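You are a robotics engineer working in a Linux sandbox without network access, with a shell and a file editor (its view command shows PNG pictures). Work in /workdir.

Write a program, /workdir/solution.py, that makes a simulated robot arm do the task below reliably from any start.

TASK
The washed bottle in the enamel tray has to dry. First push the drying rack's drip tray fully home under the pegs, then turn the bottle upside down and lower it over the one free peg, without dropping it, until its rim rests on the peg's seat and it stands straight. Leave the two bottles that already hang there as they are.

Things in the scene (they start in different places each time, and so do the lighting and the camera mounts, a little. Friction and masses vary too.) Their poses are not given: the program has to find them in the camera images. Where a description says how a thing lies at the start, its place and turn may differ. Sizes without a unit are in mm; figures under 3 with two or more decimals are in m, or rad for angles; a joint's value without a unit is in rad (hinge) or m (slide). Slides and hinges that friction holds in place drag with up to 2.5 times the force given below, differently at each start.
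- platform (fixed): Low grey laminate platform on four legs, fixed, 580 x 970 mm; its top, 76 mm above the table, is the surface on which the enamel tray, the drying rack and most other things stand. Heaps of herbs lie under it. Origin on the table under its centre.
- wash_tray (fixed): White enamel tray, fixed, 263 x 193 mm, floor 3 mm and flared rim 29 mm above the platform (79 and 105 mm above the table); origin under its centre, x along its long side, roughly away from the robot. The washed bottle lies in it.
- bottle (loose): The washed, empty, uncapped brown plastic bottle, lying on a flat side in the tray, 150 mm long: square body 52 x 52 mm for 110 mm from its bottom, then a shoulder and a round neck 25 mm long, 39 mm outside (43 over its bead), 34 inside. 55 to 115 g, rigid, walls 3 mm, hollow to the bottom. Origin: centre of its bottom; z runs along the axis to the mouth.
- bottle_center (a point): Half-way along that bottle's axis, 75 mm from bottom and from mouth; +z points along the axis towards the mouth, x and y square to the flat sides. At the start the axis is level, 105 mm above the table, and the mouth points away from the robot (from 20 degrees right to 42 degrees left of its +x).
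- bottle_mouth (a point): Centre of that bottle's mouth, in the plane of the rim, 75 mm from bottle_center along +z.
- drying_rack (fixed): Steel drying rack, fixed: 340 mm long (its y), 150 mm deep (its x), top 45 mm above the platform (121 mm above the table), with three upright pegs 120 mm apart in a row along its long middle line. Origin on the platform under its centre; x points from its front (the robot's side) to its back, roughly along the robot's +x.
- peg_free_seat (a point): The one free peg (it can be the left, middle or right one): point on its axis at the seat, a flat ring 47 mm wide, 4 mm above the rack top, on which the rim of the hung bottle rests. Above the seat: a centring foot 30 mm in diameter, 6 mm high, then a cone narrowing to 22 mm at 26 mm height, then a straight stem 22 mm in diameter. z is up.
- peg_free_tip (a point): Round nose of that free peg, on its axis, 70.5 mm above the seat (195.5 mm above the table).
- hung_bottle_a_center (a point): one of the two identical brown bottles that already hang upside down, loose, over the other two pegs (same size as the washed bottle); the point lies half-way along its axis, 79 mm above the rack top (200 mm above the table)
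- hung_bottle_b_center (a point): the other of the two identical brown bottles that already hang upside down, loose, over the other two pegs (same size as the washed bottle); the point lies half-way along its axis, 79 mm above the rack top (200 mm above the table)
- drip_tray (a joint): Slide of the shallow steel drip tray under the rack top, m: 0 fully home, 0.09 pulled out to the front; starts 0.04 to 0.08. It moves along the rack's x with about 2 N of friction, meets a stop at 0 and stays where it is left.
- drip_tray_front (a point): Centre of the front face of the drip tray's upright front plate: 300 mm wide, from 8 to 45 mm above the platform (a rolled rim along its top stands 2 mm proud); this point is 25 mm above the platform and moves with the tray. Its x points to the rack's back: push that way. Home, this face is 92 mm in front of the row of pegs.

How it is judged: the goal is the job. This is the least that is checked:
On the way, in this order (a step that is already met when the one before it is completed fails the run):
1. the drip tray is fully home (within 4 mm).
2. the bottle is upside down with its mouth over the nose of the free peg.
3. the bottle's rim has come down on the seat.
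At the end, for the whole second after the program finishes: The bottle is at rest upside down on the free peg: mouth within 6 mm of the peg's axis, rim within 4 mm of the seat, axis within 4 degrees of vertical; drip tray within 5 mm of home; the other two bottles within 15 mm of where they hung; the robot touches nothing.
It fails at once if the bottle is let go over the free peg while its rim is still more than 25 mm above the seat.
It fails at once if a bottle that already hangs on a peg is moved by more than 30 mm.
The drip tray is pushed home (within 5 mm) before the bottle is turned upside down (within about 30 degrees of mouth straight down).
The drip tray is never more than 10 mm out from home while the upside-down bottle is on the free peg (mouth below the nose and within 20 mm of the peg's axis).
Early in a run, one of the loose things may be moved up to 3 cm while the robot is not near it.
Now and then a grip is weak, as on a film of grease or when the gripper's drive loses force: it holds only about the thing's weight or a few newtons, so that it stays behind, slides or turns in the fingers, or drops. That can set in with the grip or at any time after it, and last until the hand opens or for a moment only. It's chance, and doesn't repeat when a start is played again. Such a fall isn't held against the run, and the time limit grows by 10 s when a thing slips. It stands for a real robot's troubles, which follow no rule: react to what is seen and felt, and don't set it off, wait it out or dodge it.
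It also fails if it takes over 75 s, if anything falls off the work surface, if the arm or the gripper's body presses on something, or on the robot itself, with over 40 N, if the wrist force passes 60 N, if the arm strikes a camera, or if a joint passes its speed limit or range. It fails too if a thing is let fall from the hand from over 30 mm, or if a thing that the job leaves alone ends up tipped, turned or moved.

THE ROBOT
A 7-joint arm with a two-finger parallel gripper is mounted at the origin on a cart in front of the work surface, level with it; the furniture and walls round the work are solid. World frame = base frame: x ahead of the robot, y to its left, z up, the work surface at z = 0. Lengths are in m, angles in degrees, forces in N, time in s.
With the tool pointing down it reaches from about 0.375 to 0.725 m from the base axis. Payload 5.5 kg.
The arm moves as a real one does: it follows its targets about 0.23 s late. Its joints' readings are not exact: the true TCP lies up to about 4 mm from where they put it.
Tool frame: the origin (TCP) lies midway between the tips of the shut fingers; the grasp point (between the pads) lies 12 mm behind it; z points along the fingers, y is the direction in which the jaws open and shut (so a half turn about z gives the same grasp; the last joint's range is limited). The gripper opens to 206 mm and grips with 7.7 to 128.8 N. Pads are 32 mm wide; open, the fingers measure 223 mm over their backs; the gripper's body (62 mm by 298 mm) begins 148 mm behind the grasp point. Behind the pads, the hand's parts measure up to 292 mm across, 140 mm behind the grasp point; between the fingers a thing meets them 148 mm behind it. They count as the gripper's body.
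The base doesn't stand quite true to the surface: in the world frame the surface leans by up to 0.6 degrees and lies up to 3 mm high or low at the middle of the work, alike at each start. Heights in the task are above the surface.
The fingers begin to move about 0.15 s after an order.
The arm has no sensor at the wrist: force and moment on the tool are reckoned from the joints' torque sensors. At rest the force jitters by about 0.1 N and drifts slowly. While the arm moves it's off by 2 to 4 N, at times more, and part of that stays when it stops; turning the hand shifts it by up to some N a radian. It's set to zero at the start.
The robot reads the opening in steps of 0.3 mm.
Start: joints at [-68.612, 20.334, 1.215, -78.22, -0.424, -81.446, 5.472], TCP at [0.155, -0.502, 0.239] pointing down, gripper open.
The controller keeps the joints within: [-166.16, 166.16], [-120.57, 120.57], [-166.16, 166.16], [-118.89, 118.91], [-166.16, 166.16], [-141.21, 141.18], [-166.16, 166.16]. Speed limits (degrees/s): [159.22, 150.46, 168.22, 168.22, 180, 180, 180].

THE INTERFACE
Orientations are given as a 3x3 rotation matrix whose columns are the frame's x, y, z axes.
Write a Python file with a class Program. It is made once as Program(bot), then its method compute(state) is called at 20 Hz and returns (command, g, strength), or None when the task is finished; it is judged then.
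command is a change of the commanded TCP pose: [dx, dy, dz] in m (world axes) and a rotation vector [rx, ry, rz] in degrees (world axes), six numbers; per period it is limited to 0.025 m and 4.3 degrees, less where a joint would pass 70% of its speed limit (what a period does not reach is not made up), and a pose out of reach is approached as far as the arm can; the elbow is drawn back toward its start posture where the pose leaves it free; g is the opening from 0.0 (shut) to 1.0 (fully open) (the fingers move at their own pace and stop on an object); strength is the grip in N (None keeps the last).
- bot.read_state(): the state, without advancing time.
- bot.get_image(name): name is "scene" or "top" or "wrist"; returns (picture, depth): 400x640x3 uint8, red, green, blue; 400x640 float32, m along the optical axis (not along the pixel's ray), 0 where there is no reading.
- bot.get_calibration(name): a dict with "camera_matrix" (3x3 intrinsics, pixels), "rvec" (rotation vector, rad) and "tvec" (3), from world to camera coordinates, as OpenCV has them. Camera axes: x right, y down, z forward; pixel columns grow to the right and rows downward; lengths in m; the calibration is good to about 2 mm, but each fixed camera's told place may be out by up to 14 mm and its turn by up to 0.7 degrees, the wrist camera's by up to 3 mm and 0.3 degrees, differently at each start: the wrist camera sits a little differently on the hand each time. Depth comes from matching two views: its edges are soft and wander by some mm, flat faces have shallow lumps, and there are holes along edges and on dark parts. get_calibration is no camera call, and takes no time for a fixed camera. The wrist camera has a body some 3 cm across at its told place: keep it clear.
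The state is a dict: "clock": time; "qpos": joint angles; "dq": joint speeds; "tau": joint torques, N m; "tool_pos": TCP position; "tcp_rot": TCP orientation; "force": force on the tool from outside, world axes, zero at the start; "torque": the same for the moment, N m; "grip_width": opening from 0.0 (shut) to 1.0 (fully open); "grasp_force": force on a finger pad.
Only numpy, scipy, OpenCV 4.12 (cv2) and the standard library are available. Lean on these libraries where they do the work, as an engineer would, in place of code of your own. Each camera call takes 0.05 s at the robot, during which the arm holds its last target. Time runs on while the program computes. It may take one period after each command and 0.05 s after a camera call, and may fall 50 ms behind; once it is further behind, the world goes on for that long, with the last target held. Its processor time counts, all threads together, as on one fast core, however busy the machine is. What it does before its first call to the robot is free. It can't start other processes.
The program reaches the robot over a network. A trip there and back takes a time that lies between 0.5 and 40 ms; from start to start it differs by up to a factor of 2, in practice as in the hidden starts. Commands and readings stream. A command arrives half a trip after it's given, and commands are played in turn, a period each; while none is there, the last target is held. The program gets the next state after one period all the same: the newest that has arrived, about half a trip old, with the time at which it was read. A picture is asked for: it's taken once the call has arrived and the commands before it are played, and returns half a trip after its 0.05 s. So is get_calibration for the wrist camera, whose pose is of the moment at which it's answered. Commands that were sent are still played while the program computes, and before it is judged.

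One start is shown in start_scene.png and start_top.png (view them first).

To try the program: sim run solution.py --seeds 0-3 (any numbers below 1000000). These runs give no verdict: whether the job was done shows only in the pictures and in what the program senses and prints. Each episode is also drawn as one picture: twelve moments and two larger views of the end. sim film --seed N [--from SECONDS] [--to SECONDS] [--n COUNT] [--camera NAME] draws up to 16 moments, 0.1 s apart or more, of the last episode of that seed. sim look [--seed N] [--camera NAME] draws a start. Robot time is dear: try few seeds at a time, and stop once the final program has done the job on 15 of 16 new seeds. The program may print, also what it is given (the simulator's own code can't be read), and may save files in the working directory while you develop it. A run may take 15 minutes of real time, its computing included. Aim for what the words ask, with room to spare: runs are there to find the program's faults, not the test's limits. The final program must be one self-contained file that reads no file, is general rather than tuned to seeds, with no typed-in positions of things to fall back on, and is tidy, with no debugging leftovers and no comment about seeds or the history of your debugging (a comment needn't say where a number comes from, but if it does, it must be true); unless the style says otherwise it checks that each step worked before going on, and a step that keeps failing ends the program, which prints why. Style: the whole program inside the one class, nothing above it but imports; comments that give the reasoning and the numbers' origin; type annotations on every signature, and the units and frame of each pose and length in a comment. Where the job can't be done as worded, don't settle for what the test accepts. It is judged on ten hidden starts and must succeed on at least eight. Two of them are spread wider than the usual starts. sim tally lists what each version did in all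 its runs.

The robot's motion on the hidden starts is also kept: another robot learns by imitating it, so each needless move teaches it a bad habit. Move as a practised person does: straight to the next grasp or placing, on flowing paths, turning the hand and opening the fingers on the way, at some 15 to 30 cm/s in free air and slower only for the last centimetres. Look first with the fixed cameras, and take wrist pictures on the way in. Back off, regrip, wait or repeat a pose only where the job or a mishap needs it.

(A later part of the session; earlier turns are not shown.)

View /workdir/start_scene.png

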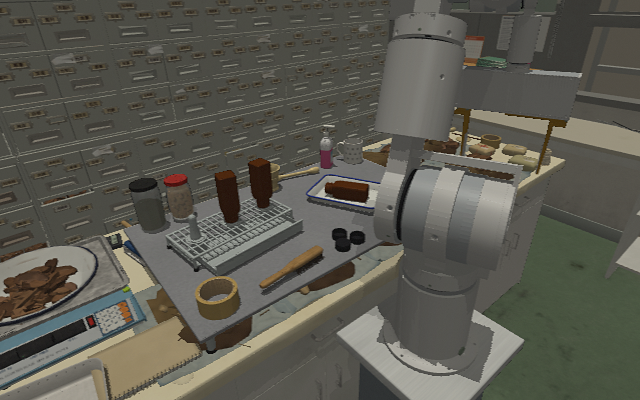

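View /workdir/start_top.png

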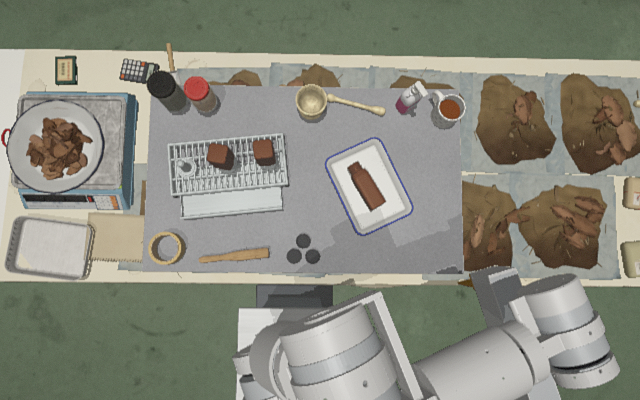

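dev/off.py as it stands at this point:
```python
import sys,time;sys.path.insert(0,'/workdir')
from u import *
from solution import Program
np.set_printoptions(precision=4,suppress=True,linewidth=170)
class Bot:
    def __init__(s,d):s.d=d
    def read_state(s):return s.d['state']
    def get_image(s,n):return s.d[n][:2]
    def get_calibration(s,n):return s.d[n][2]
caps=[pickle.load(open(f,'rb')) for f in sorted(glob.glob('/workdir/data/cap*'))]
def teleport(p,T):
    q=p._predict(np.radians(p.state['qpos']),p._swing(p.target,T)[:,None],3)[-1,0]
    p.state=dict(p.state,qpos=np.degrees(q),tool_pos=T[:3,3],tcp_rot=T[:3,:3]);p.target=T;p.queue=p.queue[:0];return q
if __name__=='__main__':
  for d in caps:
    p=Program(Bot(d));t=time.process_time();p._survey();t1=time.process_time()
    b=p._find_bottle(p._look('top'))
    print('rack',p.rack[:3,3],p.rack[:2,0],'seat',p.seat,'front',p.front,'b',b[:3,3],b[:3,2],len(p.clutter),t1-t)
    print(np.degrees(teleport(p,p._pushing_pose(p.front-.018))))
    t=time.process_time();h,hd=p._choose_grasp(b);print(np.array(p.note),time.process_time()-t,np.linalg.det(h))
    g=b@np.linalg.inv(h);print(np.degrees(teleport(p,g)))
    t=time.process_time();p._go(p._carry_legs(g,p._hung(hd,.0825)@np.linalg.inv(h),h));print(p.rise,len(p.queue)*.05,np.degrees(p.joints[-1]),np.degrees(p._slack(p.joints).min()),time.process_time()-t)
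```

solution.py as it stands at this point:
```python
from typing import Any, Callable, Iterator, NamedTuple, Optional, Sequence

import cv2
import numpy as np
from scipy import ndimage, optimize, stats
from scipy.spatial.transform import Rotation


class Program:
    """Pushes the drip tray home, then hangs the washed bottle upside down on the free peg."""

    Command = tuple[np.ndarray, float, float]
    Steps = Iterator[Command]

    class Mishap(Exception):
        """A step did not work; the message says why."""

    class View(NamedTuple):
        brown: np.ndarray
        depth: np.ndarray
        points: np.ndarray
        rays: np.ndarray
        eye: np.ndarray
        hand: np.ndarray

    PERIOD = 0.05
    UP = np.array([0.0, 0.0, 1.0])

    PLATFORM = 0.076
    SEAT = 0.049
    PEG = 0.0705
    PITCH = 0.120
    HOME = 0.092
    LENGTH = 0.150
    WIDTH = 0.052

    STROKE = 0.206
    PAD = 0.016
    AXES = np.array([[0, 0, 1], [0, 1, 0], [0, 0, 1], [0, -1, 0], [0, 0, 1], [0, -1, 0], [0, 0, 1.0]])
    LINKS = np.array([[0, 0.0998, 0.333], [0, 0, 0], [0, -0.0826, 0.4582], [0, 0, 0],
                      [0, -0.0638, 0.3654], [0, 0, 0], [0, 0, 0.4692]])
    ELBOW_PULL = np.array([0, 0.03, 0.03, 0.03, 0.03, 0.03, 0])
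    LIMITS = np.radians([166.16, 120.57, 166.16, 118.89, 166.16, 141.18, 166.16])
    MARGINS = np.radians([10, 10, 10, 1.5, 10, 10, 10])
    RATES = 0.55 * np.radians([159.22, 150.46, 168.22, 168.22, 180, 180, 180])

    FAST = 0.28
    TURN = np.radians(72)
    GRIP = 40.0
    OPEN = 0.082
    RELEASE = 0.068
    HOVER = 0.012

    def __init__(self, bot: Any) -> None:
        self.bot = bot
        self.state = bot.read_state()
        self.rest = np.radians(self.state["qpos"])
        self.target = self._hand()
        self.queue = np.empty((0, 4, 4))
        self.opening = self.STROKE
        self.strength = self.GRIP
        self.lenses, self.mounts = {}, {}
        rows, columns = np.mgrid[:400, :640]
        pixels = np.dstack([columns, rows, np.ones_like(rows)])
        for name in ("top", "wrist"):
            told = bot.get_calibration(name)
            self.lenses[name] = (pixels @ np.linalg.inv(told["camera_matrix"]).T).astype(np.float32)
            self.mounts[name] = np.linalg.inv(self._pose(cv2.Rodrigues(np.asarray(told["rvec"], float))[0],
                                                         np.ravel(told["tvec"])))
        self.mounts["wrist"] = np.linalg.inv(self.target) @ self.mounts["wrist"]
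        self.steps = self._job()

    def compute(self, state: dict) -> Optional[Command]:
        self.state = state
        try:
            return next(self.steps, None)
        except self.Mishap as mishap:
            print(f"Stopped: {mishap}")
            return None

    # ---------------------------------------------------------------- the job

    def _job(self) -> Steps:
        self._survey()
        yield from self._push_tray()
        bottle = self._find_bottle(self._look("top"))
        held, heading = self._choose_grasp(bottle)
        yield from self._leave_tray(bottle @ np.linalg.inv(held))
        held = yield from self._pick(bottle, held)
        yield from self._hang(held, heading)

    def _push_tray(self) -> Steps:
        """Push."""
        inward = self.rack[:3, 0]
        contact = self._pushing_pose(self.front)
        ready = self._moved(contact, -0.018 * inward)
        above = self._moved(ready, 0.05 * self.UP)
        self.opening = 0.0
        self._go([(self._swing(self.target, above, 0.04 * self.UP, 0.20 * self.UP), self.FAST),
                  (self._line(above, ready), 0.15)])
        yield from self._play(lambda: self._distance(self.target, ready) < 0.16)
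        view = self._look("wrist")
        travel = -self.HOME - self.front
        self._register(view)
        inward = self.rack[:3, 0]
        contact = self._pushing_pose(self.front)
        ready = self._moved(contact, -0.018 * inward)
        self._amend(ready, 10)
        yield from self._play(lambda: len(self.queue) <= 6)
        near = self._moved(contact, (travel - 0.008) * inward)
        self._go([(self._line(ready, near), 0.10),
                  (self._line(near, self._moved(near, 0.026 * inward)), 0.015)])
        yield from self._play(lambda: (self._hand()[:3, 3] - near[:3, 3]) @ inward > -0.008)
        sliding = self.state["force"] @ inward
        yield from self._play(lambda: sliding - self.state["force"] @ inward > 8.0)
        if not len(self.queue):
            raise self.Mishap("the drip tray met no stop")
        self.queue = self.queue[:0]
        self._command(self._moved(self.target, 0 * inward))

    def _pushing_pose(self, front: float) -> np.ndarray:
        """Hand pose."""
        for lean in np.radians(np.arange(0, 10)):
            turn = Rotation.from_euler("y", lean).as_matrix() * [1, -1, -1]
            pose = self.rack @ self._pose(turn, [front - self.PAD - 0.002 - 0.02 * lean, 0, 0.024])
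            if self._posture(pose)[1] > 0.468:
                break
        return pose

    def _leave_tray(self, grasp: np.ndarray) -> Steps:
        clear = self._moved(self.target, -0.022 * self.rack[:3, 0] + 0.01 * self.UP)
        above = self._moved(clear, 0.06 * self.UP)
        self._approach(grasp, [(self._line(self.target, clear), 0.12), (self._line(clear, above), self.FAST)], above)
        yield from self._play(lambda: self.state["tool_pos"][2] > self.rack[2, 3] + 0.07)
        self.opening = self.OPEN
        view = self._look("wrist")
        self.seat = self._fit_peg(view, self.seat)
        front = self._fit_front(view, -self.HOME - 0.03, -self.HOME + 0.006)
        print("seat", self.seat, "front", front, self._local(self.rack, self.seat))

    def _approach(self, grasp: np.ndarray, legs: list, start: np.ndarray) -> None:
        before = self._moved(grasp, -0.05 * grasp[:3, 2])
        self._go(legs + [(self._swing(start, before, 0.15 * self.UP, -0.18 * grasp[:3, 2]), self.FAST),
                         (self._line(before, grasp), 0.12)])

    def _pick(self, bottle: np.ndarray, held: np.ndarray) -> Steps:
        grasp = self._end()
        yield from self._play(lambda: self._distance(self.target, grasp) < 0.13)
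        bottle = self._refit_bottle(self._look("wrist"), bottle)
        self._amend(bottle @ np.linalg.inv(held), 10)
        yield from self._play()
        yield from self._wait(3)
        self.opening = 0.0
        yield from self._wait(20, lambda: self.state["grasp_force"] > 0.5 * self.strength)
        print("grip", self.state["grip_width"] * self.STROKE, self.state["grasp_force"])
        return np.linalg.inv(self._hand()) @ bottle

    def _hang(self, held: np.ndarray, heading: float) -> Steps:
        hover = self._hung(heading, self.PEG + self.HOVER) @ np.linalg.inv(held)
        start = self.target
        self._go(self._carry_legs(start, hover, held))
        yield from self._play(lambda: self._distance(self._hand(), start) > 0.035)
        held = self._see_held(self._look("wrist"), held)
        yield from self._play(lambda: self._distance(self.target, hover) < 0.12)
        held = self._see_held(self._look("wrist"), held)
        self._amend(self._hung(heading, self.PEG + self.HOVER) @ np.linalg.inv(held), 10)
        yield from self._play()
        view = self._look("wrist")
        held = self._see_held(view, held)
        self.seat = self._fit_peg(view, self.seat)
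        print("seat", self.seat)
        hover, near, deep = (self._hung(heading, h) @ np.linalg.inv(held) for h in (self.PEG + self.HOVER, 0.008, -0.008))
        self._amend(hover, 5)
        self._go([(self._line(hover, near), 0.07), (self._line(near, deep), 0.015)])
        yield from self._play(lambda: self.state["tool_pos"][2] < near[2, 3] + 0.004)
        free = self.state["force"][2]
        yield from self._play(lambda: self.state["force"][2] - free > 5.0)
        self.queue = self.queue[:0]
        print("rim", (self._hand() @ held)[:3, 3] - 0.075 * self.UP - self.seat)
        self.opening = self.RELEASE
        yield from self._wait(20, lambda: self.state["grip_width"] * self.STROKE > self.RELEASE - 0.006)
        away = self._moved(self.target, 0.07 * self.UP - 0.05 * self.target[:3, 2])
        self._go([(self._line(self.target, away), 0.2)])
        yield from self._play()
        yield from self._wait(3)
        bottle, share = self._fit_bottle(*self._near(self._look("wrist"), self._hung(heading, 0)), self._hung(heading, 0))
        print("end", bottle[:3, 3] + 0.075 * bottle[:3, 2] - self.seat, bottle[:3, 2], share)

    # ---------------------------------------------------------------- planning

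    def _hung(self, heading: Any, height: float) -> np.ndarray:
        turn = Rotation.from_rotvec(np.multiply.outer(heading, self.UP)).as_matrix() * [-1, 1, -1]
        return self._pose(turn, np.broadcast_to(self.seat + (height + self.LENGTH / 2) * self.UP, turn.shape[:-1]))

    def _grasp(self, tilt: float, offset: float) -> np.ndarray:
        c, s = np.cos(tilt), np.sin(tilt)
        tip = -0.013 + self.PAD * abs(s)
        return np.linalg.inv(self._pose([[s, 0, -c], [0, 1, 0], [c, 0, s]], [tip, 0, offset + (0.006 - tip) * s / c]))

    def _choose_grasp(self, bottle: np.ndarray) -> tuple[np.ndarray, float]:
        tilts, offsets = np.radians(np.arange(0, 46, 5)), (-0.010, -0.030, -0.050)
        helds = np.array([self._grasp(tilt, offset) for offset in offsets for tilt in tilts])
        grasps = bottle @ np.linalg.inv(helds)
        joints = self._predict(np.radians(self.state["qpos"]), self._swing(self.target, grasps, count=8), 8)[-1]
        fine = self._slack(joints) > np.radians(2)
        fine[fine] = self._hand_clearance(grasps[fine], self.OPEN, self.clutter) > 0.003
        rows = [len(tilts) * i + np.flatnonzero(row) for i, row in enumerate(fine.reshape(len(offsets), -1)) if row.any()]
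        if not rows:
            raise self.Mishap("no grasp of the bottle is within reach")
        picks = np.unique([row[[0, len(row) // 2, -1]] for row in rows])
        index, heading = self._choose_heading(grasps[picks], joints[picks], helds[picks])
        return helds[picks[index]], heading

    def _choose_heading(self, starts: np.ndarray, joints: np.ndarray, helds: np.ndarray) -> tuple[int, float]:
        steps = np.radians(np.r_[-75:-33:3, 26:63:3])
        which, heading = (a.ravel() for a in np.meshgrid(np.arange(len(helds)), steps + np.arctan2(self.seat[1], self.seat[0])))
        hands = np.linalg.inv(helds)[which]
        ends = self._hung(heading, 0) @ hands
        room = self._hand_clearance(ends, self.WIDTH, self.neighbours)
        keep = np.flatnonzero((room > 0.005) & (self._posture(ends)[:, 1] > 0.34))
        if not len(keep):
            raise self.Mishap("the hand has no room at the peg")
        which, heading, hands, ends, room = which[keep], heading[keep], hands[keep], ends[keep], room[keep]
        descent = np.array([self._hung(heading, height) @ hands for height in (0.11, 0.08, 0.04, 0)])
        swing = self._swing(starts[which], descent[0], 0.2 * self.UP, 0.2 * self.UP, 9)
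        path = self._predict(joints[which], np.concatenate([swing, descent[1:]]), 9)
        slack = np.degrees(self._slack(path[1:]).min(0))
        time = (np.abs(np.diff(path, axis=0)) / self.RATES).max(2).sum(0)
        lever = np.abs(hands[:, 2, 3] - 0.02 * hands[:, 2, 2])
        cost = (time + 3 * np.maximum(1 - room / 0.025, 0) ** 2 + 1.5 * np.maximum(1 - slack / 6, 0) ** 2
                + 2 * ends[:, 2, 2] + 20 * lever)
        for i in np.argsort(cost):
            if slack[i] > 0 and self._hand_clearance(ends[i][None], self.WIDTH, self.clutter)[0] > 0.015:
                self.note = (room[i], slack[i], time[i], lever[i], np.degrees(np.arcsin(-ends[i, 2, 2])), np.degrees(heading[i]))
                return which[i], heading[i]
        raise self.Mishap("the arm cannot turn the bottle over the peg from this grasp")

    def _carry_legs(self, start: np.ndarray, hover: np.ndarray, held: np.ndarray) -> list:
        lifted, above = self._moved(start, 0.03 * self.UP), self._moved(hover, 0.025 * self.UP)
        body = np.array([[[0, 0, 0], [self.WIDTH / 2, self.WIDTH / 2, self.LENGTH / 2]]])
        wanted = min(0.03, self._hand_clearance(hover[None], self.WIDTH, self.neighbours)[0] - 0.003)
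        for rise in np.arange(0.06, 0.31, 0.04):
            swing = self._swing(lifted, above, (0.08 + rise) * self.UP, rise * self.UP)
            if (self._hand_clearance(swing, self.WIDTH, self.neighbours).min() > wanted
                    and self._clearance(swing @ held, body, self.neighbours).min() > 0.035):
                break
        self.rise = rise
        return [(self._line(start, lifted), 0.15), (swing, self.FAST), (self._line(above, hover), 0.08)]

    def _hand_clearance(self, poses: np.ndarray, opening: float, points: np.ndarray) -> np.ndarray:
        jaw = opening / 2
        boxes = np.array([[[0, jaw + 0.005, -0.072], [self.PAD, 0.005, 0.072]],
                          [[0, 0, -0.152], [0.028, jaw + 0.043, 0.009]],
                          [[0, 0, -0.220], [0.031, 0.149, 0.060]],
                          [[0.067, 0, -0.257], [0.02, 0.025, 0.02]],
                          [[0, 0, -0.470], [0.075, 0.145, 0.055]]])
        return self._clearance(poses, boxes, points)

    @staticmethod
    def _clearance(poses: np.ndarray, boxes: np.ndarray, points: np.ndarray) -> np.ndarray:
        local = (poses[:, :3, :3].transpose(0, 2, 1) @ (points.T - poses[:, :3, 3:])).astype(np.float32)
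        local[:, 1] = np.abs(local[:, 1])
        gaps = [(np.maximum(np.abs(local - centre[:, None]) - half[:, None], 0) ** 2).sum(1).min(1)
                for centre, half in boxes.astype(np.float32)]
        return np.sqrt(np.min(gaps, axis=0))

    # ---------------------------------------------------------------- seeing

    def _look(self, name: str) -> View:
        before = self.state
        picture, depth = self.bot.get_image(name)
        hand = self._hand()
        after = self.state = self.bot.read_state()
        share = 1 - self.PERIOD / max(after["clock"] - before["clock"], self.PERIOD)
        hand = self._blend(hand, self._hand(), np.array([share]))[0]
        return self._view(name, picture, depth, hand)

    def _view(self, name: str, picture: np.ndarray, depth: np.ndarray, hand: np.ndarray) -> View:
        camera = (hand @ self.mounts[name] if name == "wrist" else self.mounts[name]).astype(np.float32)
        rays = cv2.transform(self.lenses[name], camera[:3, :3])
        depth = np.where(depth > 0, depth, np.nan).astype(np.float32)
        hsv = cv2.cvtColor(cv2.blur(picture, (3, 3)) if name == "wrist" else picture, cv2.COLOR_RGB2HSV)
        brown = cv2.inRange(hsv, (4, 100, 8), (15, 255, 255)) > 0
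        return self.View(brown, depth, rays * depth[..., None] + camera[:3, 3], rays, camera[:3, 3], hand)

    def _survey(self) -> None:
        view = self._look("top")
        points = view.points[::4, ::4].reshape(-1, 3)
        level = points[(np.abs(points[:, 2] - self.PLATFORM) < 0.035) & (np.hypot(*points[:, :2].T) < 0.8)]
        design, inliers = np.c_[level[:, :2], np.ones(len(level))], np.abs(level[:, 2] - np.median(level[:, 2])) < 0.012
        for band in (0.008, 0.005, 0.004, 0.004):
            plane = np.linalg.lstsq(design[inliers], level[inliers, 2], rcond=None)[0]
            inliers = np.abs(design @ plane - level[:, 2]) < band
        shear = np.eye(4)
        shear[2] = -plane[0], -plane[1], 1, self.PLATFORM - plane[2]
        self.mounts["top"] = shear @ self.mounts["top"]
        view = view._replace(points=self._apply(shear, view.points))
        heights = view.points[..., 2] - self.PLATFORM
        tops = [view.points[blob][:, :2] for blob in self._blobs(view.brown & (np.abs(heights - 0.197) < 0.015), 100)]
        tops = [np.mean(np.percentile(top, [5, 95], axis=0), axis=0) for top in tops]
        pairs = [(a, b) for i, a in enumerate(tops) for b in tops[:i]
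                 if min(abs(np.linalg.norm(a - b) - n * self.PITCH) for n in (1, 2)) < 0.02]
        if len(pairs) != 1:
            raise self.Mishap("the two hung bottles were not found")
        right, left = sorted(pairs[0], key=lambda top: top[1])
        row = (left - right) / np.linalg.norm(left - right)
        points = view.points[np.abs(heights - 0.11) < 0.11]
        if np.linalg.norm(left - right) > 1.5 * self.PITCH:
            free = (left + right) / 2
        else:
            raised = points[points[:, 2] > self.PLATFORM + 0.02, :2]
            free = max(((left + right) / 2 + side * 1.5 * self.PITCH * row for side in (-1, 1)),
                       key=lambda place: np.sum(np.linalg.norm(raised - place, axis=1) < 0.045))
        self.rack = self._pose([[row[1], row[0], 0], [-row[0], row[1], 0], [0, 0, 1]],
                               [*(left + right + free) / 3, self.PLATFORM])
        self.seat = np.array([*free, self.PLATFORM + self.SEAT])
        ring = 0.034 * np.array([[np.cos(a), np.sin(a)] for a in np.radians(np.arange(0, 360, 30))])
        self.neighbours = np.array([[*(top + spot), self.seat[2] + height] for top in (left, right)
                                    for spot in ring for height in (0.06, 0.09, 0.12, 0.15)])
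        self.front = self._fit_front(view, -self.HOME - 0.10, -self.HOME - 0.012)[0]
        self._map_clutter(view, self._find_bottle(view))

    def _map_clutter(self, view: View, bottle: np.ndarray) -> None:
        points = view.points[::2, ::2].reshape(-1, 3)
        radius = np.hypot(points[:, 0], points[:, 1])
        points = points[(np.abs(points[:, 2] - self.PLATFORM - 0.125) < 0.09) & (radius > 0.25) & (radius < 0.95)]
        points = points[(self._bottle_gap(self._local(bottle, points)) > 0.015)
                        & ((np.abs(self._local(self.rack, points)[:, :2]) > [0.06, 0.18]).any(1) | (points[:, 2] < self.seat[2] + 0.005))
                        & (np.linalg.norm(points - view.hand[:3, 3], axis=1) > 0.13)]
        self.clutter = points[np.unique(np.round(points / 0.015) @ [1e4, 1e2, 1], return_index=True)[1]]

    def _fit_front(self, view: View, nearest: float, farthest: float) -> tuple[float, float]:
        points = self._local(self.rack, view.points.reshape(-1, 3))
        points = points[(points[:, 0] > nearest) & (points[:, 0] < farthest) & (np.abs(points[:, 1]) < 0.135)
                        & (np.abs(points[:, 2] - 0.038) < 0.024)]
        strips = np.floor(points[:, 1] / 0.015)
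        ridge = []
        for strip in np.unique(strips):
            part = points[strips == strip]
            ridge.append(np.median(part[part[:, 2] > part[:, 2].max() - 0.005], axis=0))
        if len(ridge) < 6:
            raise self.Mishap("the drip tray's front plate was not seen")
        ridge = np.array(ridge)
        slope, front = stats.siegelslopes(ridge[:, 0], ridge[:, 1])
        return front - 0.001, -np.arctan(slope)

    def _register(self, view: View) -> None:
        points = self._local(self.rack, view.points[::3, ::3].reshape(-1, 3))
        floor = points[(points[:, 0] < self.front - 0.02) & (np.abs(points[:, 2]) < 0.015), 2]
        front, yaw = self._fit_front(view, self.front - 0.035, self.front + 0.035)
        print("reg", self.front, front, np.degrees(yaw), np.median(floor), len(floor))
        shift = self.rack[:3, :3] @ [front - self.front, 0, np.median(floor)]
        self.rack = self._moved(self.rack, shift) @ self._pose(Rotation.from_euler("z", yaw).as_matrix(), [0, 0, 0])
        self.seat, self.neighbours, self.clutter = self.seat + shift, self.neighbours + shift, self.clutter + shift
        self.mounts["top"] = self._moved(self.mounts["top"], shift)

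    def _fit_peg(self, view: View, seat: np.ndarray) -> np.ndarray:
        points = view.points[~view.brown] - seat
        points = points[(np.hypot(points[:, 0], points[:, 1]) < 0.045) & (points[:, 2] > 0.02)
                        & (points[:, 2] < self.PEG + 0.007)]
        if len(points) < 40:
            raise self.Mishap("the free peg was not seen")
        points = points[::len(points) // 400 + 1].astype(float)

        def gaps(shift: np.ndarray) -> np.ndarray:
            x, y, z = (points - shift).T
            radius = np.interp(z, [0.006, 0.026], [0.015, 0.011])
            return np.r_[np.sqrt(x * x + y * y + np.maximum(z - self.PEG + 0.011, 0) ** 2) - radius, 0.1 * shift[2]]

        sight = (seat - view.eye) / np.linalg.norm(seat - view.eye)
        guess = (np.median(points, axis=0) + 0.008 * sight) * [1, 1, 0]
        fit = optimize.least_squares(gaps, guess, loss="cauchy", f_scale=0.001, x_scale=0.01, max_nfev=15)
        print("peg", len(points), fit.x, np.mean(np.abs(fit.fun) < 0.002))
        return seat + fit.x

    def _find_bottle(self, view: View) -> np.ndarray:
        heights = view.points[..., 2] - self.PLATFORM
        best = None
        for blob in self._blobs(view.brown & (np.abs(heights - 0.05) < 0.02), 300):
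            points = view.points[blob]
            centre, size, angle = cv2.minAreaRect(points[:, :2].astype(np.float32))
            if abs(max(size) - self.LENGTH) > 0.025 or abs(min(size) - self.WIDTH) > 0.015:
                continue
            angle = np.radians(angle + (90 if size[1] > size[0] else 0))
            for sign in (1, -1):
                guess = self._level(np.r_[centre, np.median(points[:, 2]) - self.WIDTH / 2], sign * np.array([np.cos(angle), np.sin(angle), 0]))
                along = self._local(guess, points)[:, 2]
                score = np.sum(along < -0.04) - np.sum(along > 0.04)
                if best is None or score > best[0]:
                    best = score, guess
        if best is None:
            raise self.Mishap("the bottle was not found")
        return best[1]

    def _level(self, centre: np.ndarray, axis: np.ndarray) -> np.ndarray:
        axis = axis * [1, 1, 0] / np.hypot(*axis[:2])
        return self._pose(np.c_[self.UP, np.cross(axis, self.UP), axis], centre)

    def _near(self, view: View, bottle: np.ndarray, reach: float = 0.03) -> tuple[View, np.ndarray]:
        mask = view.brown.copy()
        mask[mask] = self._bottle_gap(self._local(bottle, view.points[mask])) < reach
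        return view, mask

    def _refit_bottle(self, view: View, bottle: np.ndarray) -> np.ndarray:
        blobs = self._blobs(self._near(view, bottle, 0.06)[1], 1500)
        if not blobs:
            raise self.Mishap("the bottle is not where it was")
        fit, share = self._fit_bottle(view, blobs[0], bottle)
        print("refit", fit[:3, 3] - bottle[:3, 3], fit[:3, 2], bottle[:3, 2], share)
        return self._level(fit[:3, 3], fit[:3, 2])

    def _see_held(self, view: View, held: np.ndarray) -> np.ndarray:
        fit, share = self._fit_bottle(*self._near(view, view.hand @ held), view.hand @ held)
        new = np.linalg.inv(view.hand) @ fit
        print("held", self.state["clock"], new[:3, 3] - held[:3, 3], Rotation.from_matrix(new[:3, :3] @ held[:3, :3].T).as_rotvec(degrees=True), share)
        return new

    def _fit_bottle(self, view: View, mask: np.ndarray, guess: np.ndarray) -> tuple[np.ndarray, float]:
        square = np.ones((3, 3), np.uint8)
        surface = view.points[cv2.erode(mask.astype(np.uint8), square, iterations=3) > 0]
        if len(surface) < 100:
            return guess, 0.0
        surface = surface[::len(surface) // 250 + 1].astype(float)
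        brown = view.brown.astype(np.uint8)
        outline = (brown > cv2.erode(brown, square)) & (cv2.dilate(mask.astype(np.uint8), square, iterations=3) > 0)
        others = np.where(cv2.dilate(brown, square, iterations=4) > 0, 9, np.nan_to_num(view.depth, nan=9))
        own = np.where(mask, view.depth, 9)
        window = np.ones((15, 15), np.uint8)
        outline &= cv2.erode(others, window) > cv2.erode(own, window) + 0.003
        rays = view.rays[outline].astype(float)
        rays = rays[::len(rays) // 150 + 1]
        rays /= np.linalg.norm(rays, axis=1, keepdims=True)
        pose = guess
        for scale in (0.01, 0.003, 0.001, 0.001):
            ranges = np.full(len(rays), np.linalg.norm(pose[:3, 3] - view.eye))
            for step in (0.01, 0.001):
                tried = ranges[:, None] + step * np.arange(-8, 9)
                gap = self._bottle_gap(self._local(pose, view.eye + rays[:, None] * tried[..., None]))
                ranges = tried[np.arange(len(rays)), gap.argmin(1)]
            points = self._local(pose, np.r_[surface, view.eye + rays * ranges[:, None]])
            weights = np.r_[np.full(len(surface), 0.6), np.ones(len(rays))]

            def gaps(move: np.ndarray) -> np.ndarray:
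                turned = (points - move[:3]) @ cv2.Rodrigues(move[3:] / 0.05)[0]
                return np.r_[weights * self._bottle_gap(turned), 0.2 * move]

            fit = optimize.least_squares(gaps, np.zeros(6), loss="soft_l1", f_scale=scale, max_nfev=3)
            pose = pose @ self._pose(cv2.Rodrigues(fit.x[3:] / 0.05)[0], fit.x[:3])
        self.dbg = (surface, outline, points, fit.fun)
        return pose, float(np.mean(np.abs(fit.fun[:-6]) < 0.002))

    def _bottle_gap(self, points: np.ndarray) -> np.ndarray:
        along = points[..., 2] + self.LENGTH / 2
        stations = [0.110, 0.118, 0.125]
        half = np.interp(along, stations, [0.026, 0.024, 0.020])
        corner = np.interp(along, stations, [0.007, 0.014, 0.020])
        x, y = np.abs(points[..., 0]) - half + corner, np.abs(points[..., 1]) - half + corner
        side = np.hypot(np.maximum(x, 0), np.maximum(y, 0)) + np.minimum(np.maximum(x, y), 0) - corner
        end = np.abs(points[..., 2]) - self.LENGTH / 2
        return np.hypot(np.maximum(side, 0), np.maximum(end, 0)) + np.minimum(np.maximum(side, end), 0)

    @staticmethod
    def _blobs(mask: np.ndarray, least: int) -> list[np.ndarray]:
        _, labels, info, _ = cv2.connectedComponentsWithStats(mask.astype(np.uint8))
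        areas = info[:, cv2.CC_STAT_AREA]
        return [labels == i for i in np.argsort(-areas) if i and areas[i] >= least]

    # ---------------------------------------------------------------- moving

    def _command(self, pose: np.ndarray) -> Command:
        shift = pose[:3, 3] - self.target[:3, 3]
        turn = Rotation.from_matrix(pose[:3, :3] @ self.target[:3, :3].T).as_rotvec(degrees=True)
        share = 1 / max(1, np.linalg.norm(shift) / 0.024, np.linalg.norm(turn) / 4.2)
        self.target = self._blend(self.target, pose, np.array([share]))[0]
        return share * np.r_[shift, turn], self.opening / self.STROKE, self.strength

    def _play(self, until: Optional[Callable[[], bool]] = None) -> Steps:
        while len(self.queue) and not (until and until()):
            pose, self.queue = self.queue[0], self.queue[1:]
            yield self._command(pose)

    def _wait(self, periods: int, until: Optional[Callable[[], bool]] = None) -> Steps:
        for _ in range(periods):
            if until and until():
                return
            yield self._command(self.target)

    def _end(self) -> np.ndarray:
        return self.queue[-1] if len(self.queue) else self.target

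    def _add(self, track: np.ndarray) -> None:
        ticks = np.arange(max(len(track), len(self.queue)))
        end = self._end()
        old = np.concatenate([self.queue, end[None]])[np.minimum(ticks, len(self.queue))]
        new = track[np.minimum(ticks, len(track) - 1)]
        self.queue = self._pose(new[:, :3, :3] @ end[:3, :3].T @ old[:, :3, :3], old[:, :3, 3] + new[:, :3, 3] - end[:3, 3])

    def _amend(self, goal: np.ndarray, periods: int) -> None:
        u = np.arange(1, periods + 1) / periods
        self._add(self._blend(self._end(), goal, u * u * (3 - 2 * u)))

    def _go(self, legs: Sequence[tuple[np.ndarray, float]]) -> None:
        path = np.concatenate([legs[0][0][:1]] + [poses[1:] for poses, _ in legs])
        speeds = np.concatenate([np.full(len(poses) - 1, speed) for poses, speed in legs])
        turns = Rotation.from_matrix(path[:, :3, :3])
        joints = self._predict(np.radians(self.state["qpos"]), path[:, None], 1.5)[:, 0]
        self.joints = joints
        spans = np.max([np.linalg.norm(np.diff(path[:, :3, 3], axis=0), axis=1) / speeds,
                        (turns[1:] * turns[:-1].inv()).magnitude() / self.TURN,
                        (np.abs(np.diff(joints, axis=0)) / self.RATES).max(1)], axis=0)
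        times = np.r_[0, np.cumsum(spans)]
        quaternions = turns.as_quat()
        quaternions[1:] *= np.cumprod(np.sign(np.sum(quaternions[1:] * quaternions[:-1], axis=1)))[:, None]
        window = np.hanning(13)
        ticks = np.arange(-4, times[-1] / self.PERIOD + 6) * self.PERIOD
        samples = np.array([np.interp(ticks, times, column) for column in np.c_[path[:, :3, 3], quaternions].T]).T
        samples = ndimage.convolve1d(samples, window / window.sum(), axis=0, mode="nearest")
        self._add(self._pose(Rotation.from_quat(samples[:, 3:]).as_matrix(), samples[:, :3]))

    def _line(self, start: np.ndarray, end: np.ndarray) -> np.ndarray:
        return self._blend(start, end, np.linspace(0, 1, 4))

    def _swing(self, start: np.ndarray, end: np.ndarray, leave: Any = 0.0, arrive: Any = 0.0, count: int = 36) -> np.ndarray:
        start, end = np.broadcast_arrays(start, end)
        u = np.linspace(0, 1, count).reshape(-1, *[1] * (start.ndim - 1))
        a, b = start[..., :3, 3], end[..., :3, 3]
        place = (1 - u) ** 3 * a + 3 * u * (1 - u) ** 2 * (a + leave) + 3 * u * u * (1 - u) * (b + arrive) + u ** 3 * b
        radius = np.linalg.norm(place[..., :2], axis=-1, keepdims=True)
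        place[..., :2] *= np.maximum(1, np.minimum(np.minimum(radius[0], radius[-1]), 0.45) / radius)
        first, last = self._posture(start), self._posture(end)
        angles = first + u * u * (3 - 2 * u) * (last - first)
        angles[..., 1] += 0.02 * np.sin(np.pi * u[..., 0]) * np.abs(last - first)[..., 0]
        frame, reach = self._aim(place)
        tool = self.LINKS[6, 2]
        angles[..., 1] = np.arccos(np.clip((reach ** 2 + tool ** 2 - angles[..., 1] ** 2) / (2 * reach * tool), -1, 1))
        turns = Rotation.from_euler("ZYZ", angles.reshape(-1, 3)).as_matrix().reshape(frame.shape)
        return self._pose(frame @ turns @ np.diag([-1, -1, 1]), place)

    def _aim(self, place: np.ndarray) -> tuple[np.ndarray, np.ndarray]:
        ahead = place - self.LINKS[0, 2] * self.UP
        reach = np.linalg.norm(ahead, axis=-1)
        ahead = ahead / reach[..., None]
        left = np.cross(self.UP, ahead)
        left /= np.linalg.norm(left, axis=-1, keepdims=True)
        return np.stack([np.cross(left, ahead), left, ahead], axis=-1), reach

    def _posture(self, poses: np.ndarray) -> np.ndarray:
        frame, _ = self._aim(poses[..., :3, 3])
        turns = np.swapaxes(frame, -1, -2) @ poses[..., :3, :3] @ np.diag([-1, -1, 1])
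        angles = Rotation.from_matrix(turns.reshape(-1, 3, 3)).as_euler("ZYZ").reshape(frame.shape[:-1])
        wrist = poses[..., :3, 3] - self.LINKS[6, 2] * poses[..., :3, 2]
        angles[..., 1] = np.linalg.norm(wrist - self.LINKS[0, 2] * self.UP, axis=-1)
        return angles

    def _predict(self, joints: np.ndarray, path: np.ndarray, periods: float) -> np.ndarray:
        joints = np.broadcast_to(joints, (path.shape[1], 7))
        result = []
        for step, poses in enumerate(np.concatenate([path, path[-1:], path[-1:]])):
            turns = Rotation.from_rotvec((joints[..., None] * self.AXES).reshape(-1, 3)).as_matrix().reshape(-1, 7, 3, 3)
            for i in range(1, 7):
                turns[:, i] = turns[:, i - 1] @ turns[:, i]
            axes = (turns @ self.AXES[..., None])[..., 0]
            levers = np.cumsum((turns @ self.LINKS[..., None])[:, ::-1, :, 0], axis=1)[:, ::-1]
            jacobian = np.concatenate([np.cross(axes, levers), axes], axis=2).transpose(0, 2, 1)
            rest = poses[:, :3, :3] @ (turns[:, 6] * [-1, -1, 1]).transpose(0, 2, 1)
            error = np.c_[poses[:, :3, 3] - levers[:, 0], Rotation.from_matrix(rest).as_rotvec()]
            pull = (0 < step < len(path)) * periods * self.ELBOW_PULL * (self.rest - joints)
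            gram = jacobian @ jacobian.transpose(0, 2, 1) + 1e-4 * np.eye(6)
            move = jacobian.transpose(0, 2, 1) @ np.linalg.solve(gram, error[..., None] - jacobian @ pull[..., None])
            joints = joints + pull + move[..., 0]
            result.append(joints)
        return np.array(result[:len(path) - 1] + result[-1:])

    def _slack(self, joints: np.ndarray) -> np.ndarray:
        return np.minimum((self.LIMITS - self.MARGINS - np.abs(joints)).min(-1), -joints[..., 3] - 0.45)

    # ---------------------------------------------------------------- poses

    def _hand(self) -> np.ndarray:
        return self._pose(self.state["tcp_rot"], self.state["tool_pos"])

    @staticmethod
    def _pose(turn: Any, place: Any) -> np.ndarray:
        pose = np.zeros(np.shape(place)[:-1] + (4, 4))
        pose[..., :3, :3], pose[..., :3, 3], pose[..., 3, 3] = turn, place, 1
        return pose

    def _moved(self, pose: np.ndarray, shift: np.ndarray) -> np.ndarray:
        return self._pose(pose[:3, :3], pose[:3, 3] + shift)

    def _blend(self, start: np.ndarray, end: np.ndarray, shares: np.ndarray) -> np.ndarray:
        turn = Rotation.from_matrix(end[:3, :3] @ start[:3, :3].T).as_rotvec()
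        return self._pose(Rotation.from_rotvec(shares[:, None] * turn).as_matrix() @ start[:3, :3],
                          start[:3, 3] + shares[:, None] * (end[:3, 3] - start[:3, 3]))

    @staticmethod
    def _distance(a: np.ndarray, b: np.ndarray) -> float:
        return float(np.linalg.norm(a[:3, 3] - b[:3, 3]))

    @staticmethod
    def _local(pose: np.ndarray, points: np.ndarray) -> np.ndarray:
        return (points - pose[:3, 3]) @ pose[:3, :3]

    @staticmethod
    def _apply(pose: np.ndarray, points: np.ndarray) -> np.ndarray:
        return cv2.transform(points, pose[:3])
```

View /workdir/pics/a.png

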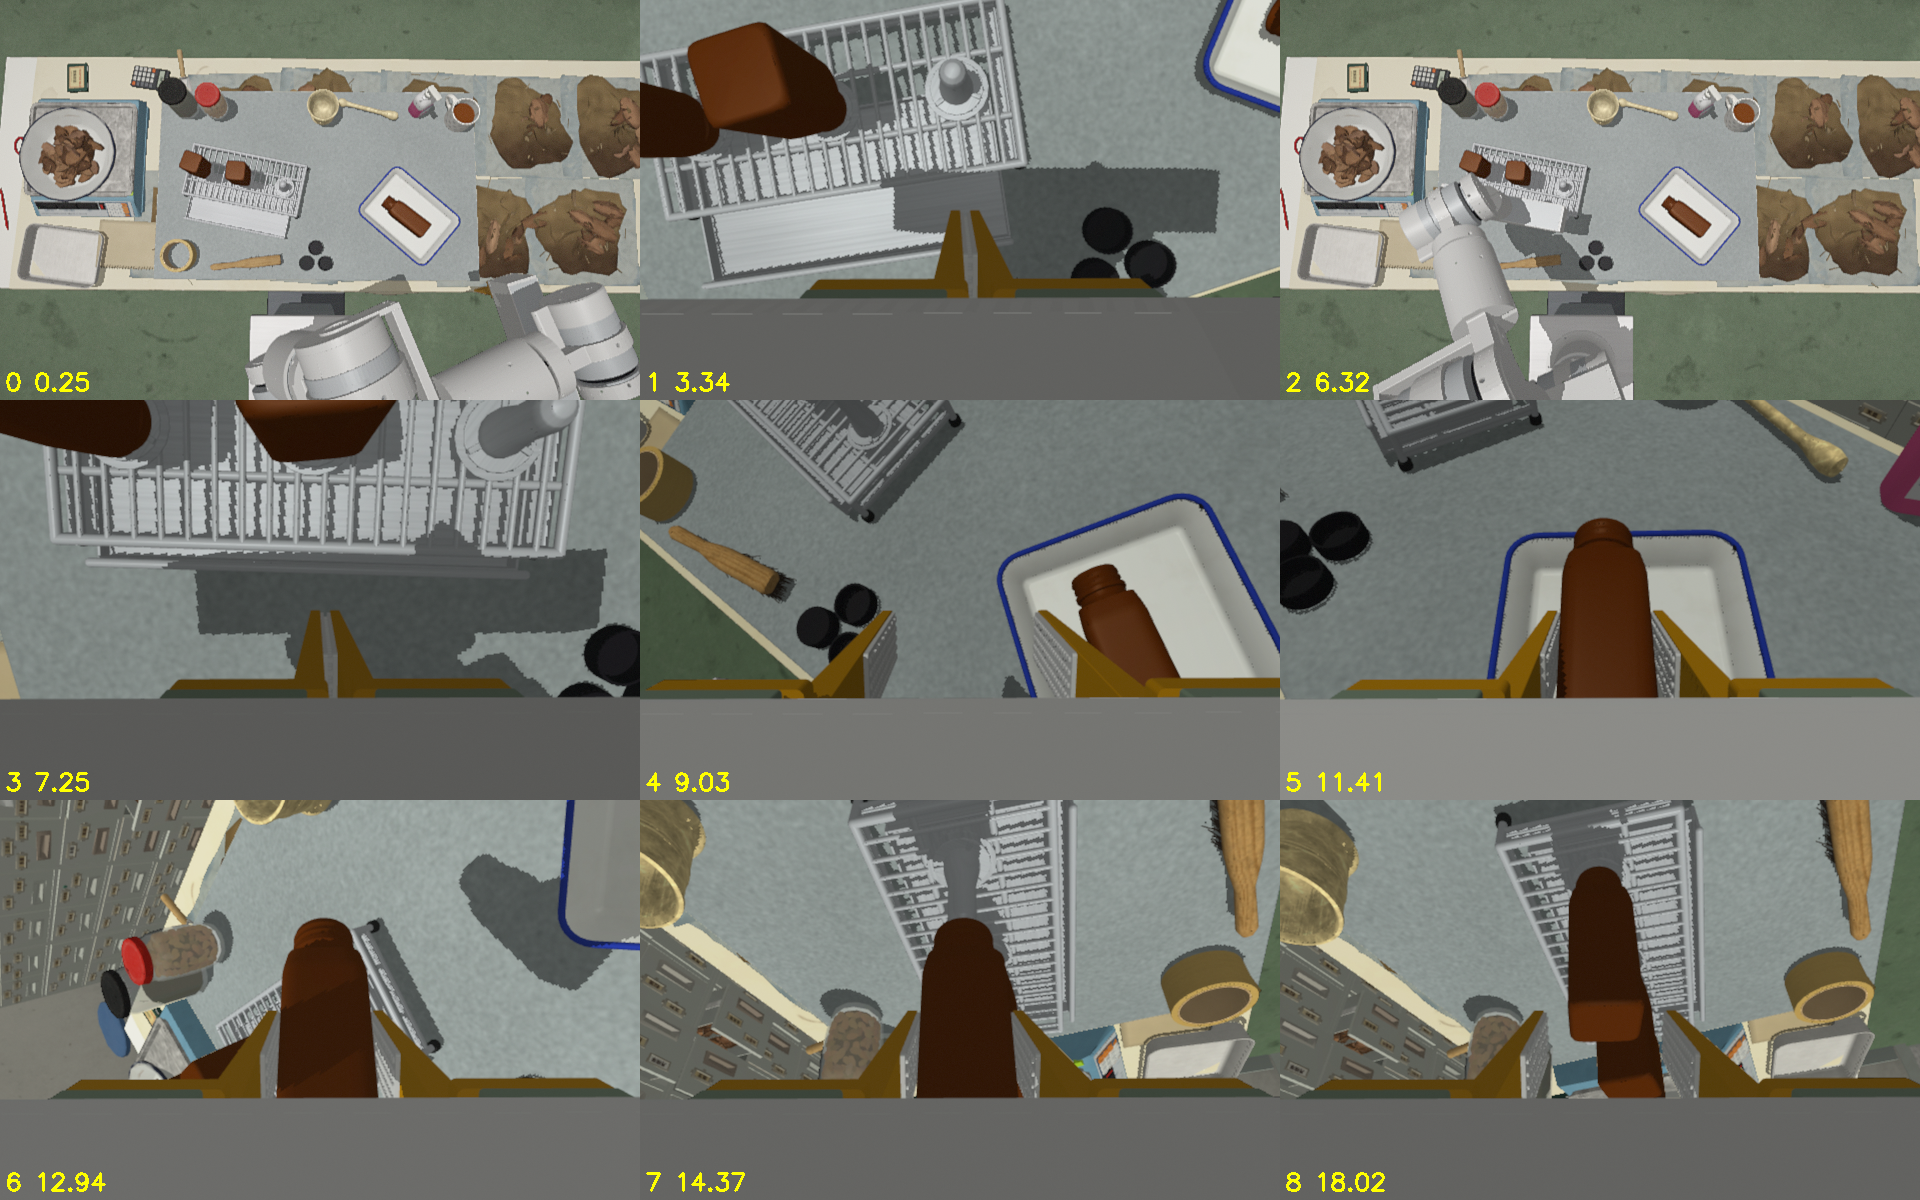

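```bash
cd /workdir; cat > solution.py <<'E'
from collections import deque
from typing import Any, Callable, Generator, NamedTuple, Optional

import cv2
import numpy as np
from scipy import ndimage, optimize, stats
from scipy.spatial.transform import Rotation


class Program:
    """Pushes the drip tray home, then hangs the washed bottle upside down on the free peg.

    The bottle is gripped by two flat sides with the fingers tilted towards its mouth, so the
    wrist camera sees mouth and peg in one picture and the errors of its mount cancel. The hand
    is 298 mm wide and the elbow cannot fold far, so tilt, place of grip and the side from which
    the hand comes to the peg are searched together, on a model of the arm, before the grasp.

    Units: m, rad, N, s. A pose is a 4x4 matrix, in the world frame unless its comment names another.
      hand:   the TCP; z along the fingers, y across the jaws, x towards the wrist camera's side.
      bottle: its centre; z towards the mouth, x and y square to the flat sides.
      rack:   on the platform under the middle peg; x towards its back, y along the pegs, z up.
    "held" is always the bottle's pose in the hand frame, and "heading" the direction (rad, about
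    world z, from +x) in which the fingers point, seen from above, while the bottle is hung.
    """

    Command = tuple[np.ndarray, float, float]
    Steps = Generator[Command, None, Any]
    Leg = tuple[np.ndarray, float]  # hand poses along a path, and the speed on it in m/s

    class Mishap(Exception):
        """A step did not work; the message says why."""

    class View(NamedTuple):
        """One picture, with everything that is needed to measure in it."""
        brown: np.ndarray  # mask of the pixels that have the bottles' colour
        depth: np.ndarray  # m along the optical axis, NaN where there is no reading
        points: np.ndarray  # m, world, per pixel
        camera: np.ndarray  # pose of the camera, world
        matrix: np.ndarray  # intrinsics, pixels
        hand: np.ndarray  # pose of the hand when the picture was taken, world

    class Plan(NamedTuple):
        """How the bottle is to be picked up."""
        bottle: np.ndarray  # pose, world
        held: np.ndarray  # pose of the bottle, hand frame
        heading: Optional[float]  # rad; None if it must first be laid back in the tray

    PERIOD = 0.05  # s, of the 20 Hz loop
    UP = np.array([0.0, 0.0, 1.0])

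    # Sizes in m, from the task's description.
    PLATFORM = 0.076  # its top, above the table
    SEAT = 0.049  # a peg's seat, above the platform
    PEG = 0.0705  # a peg's nose, above its seat
    PITCH = 0.120  # from peg to peg
    HOME = 0.092  # from the row of pegs to the drip tray's face when it is home
    LENGTH = 0.150  # bottle
    WIDTH = 0.052  # bottle
    STROKE = 0.206  # the gripper's full opening
    PAD = 0.016  # half a finger's width
    BODY = np.array([[[0, 0, 0], [WIDTH / 2, WIDTH / 2, LENGTH / 2]]])  # box round the bottle, its frame

    # The arm, fitted to logged joint angles and TCP poses: each joint's axis and the link that
    # follows it (m), both in that joint's frame, and the share of its way back to the start
    # posture that the controller draws each joint per period where the pose leaves it free.
    AXES = np.array([[0, 0, 1], [0, 1, 0], [0, 0, 1], [0, -1, 0], [0, 0, 1], [0, -1, 0], [0, 0, 1.0]])
    LINKS = np.array([[0, 0.0998, 0.333], [0, 0, 0], [0, -0.0826, 0.4582], [0, 0, 0],
                      [0, -0.0638, 0.3654], [0, 0, 0], [0, 0, 0.4692]])
    ELBOW_PULL = np.array([0, 0.03, 0.03, 0.03, 0.03, 0.03, 0])
    # The controller's ranges (rad) less a margin; the elbow's is small as the job needs its range.
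    RANGES = np.radians(np.array([166.16, 120.57, 166.16, 118.89, 166.16, 141.18, 166.16])
                        - [10, 10, 10, 1.5, 10, 10, 10])
    # rad/s; the controller cuts commands short at 70% of the speed limits, so plan for 55%.
    RATES = 0.55 * np.radians([159.22, 150.46, 168.22, 168.22, 180, 180, 180])

    FAST = 0.28  # m/s in free air
    TURN = np.radians(75)  # rad/s; a command may turn by 86 degrees/s
    # m/s towards a hard stop. Contacts measured about 10 N/mm and the arm runs on for its 0.23 s
    # of lag, so this presses with some 20 N at most.
    CREEP = 0.008
    # N. Many times what the bottle's 1.1 N need, yet if it meets something it slides in the
    # fingers before the wrist's 60 N are reached.
    GRIP = 20.0
    OPEN = 0.082  # m between the jaws for a grasp: 15 mm to spare on each side
    HOVER = PEG + 0.012  # m, rim above seat for the last look: the nose is then in the wrist picture

    def __init__(self, bot: Any) -> None:
        rows, columns = np.mgrid[:400, :640]
        pixels = np.dstack([columns, rows, np.ones_like(rows)]).astype(np.float32)
        self.bot = bot
        self.state = bot.read_state()
        self.forces = deque([self.state["force"]] * 10, maxlen=10)  # N, world, the last 0.5 s
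        self.rest = np.radians(self.state["qpos"])  # the start posture
        self.start = self.target = self._hand()  # hand poses: at the start, and as last commanded
        self.queue = np.empty((0, 4, 4))  # hand poses still to be commanded, one per period
        self.opening = self.STROKE  # m, as commanded

        # Per camera: intrinsics, each pixel's ray (camera frame) and its pose, which is in the
        # world for the top camera and in the hand frame for the wrist camera.
        self.matrices, self.rays, self.mounts = {}, {}, {}
        for name, carrier in (("top", np.eye(4)), ("wrist", self.start)):
            told = bot.get_calibration(name)
            self.matrices[name] = np.asarray(told["camera_matrix"], float)
            self.rays[name] = cv2.transform(pixels, np.linalg.inv(self.matrices[name]))
            turn = Rotation.from_rotvec(np.ravel(told["rvec"])).as_matrix()
            self.mounts[name] = np.linalg.inv(self._pose(turn, np.ravel(told["tvec"])) @ carrier)

        # Filled in from the pictures.
        self.rack = np.eye(4)  # pose
        self.free = 0  # the free peg: -1, 0 or 1 pitches along the rack's y
        self.front = 0.0  # m, x of the drip tray's face, rack frame
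        self.clutter = np.empty((0, 3))  # m, world: points on the other things that stand about
        self.bed = np.eye(4)  # pose in which the bottle lay in the tray
        self.bottle = np.eye(4)  # pose in which it was last seen
        self.plan: Optional[Program.Plan] = None  # the pick that the hand is on its way to
        self.picked = np.eye(4)  # hand pose at the last grasp
        self.held: Optional[np.ndarray] = None  # None while the hand is empty
        self.steps = self._job()

    def compute(self, state: dict) -> Optional[Command]:
        """Gives this period's command, or None when the job is done or given up."""
        self.state = state
        self.forces.append(state["force"])
        try:
            return next(self.steps, None)
        except self.Mishap as mishap:
            print(f"Stopped: {mishap}.")
            return None

    # ------------------------------------------------------------------ the job

    def _job(self) -> Steps:
        """The whole job, as a generator of commands."""
        self._survey()
        yield from self._persist(self._push_tray, 3, "the drip tray could not be pushed home")
        yield from self._persist(self._hang_bottle, 6, "the bottle could not be hung")
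        print("Done: the drip tray is home and the bottle stands on the free peg.")

    def _persist(self, step: Callable[[], Steps], tries: int, failure: str) -> Steps:
        """Runs a step until it has worked, freeing the hand after each mishap."""
        for attempt in range(tries):
            try:
                if attempt:
                    yield from self._recover()
                yield from step()
                return
            except self.Mishap as mishap:
                print(f"At {self.state['clock']:.1f} s: {mishap}.")
                self.plan = None
        raise self.Mishap(f"{failure} in {tries} tries")

    def _push_tray(self) -> Steps:
        """Pushes the tray to its stop with the shut fingers and checks it on the way to the bottle."""
        # The fingers come down 18 mm in front of the plate. The top camera may be off by as
        # much, so the wrist camera corrects the aim while they are still 16 cm from there.
        self.opening = 0.0
        ready = self._pushing_pose(self.front - 0.018)
        above = self._moved(ready, 0.05 * self.UP)
        self._go(self._route(self.target, above, 0.04 * self.UP, 0.16 * self.UP), self._line(above, ready, 0.15))
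        while self._distance(self.target, ready) > 0.16:
            yield self._step()
        self._measure_tray(self._look("wrist"))
        ready = self._pushing_pose(self.front - 0.018)
        self._amend(ready, 10)
        yield self._step()

        inward = self.rack[:3, 0]
        near = self._pushing_pose(-self.HOME - 0.003)
        self._go(self._line(ready, near, 0.10), self._line(near, self._moved(near, 0.013 * inward), self.CREEP))
        # Sliding takes up to 5 N, so 7 N more near the expected place is the stop.
        while self._bump() @ inward > -7 or (near[:3, 3] - self.state["tool_pos"]) @ inward > 0.006:
            if not len(self.queue):
                raise self.Mishap("the drip tray met no stop")
            yield self._step()
        self._halt(inward)

        clear = self._moved(self._end(), -0.018 * inward + 0.012 * self.UP)
        above = self._moved(clear, 0.07 * self.UP)
        self._go(self._line(self._end(), clear, 0.12), self._line(clear, above, 0.2))
        yield from self._wait(2)
        # The arm now hides nothing of the enamel tray, and the bottle may have been moved.
        try:
            view = self._look("top")
            self._head_for(self._find_bottle(view), view)
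        except self.Mishap as mishap:
            print(f"No pick planned yet: {mishap}.")
        while len(self.queue) and self.state["tool_pos"][2] < above[2, 3] - 0.025:
            yield self._step()
        view = self._look("wrist")
        self._measure_peg(view)
        self.front = self._fit_edge(view, -self.HOME - 0.09, -self.HOME + 0.03, 0.034)[0]
        self.note("front", self.front)
        if self.front < -self.HOME - 0.006:
            raise self.Mishap("the drip tray is still out")

    def _hang_bottle(self) -> Steps:
        """One try at getting the bottle from wherever it is onto the peg."""
        if self.plan is None:
            bottle, view = yield from self._search()
            if self._is_hung(bottle):
                return
            self._head_for(bottle, view)
        heading = self.plan.heading
        yield from self._pick()
        if heading is None:
            yield from self._lay_down(self.bed @ np.linalg.inv(self.held))
            raise self.Mishap("the bottle had to be laid back in the tray for a better grasp")
        heading = yield from self._carry(heading)
        heading = yield from self._align(heading)
        yield from self._lower(heading)
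        yield from self._let_go()
        view = self._look("wrist")
        bottle, share = self._fit_bottle(view, self._near(view, self.bottle, 0.02), self.bottle)
        self.note("end", self._mouth(bottle) - self._seat(), bottle[:3, 2], share)
        if share < 0.6 or not self._is_hung(bottle):
            raise self.Mishap("the bottle was not seen standing straight on its seat")

    def _head_for(self, bottle: np.ndarray, view: View) -> None:
        """Plans the pick of the bottle (pose, world) and queues the way there."""
        self.bottle = bottle
        plan = self._choose_grasp(bottle, view)
        grasp = bottle @ np.linalg.inv(plan.held)
        # The last 6 cm run along the fingers, which keeps the bottle in the wrist picture.
        before = self._moved(grasp, -0.06 * grasp[:3, 2])
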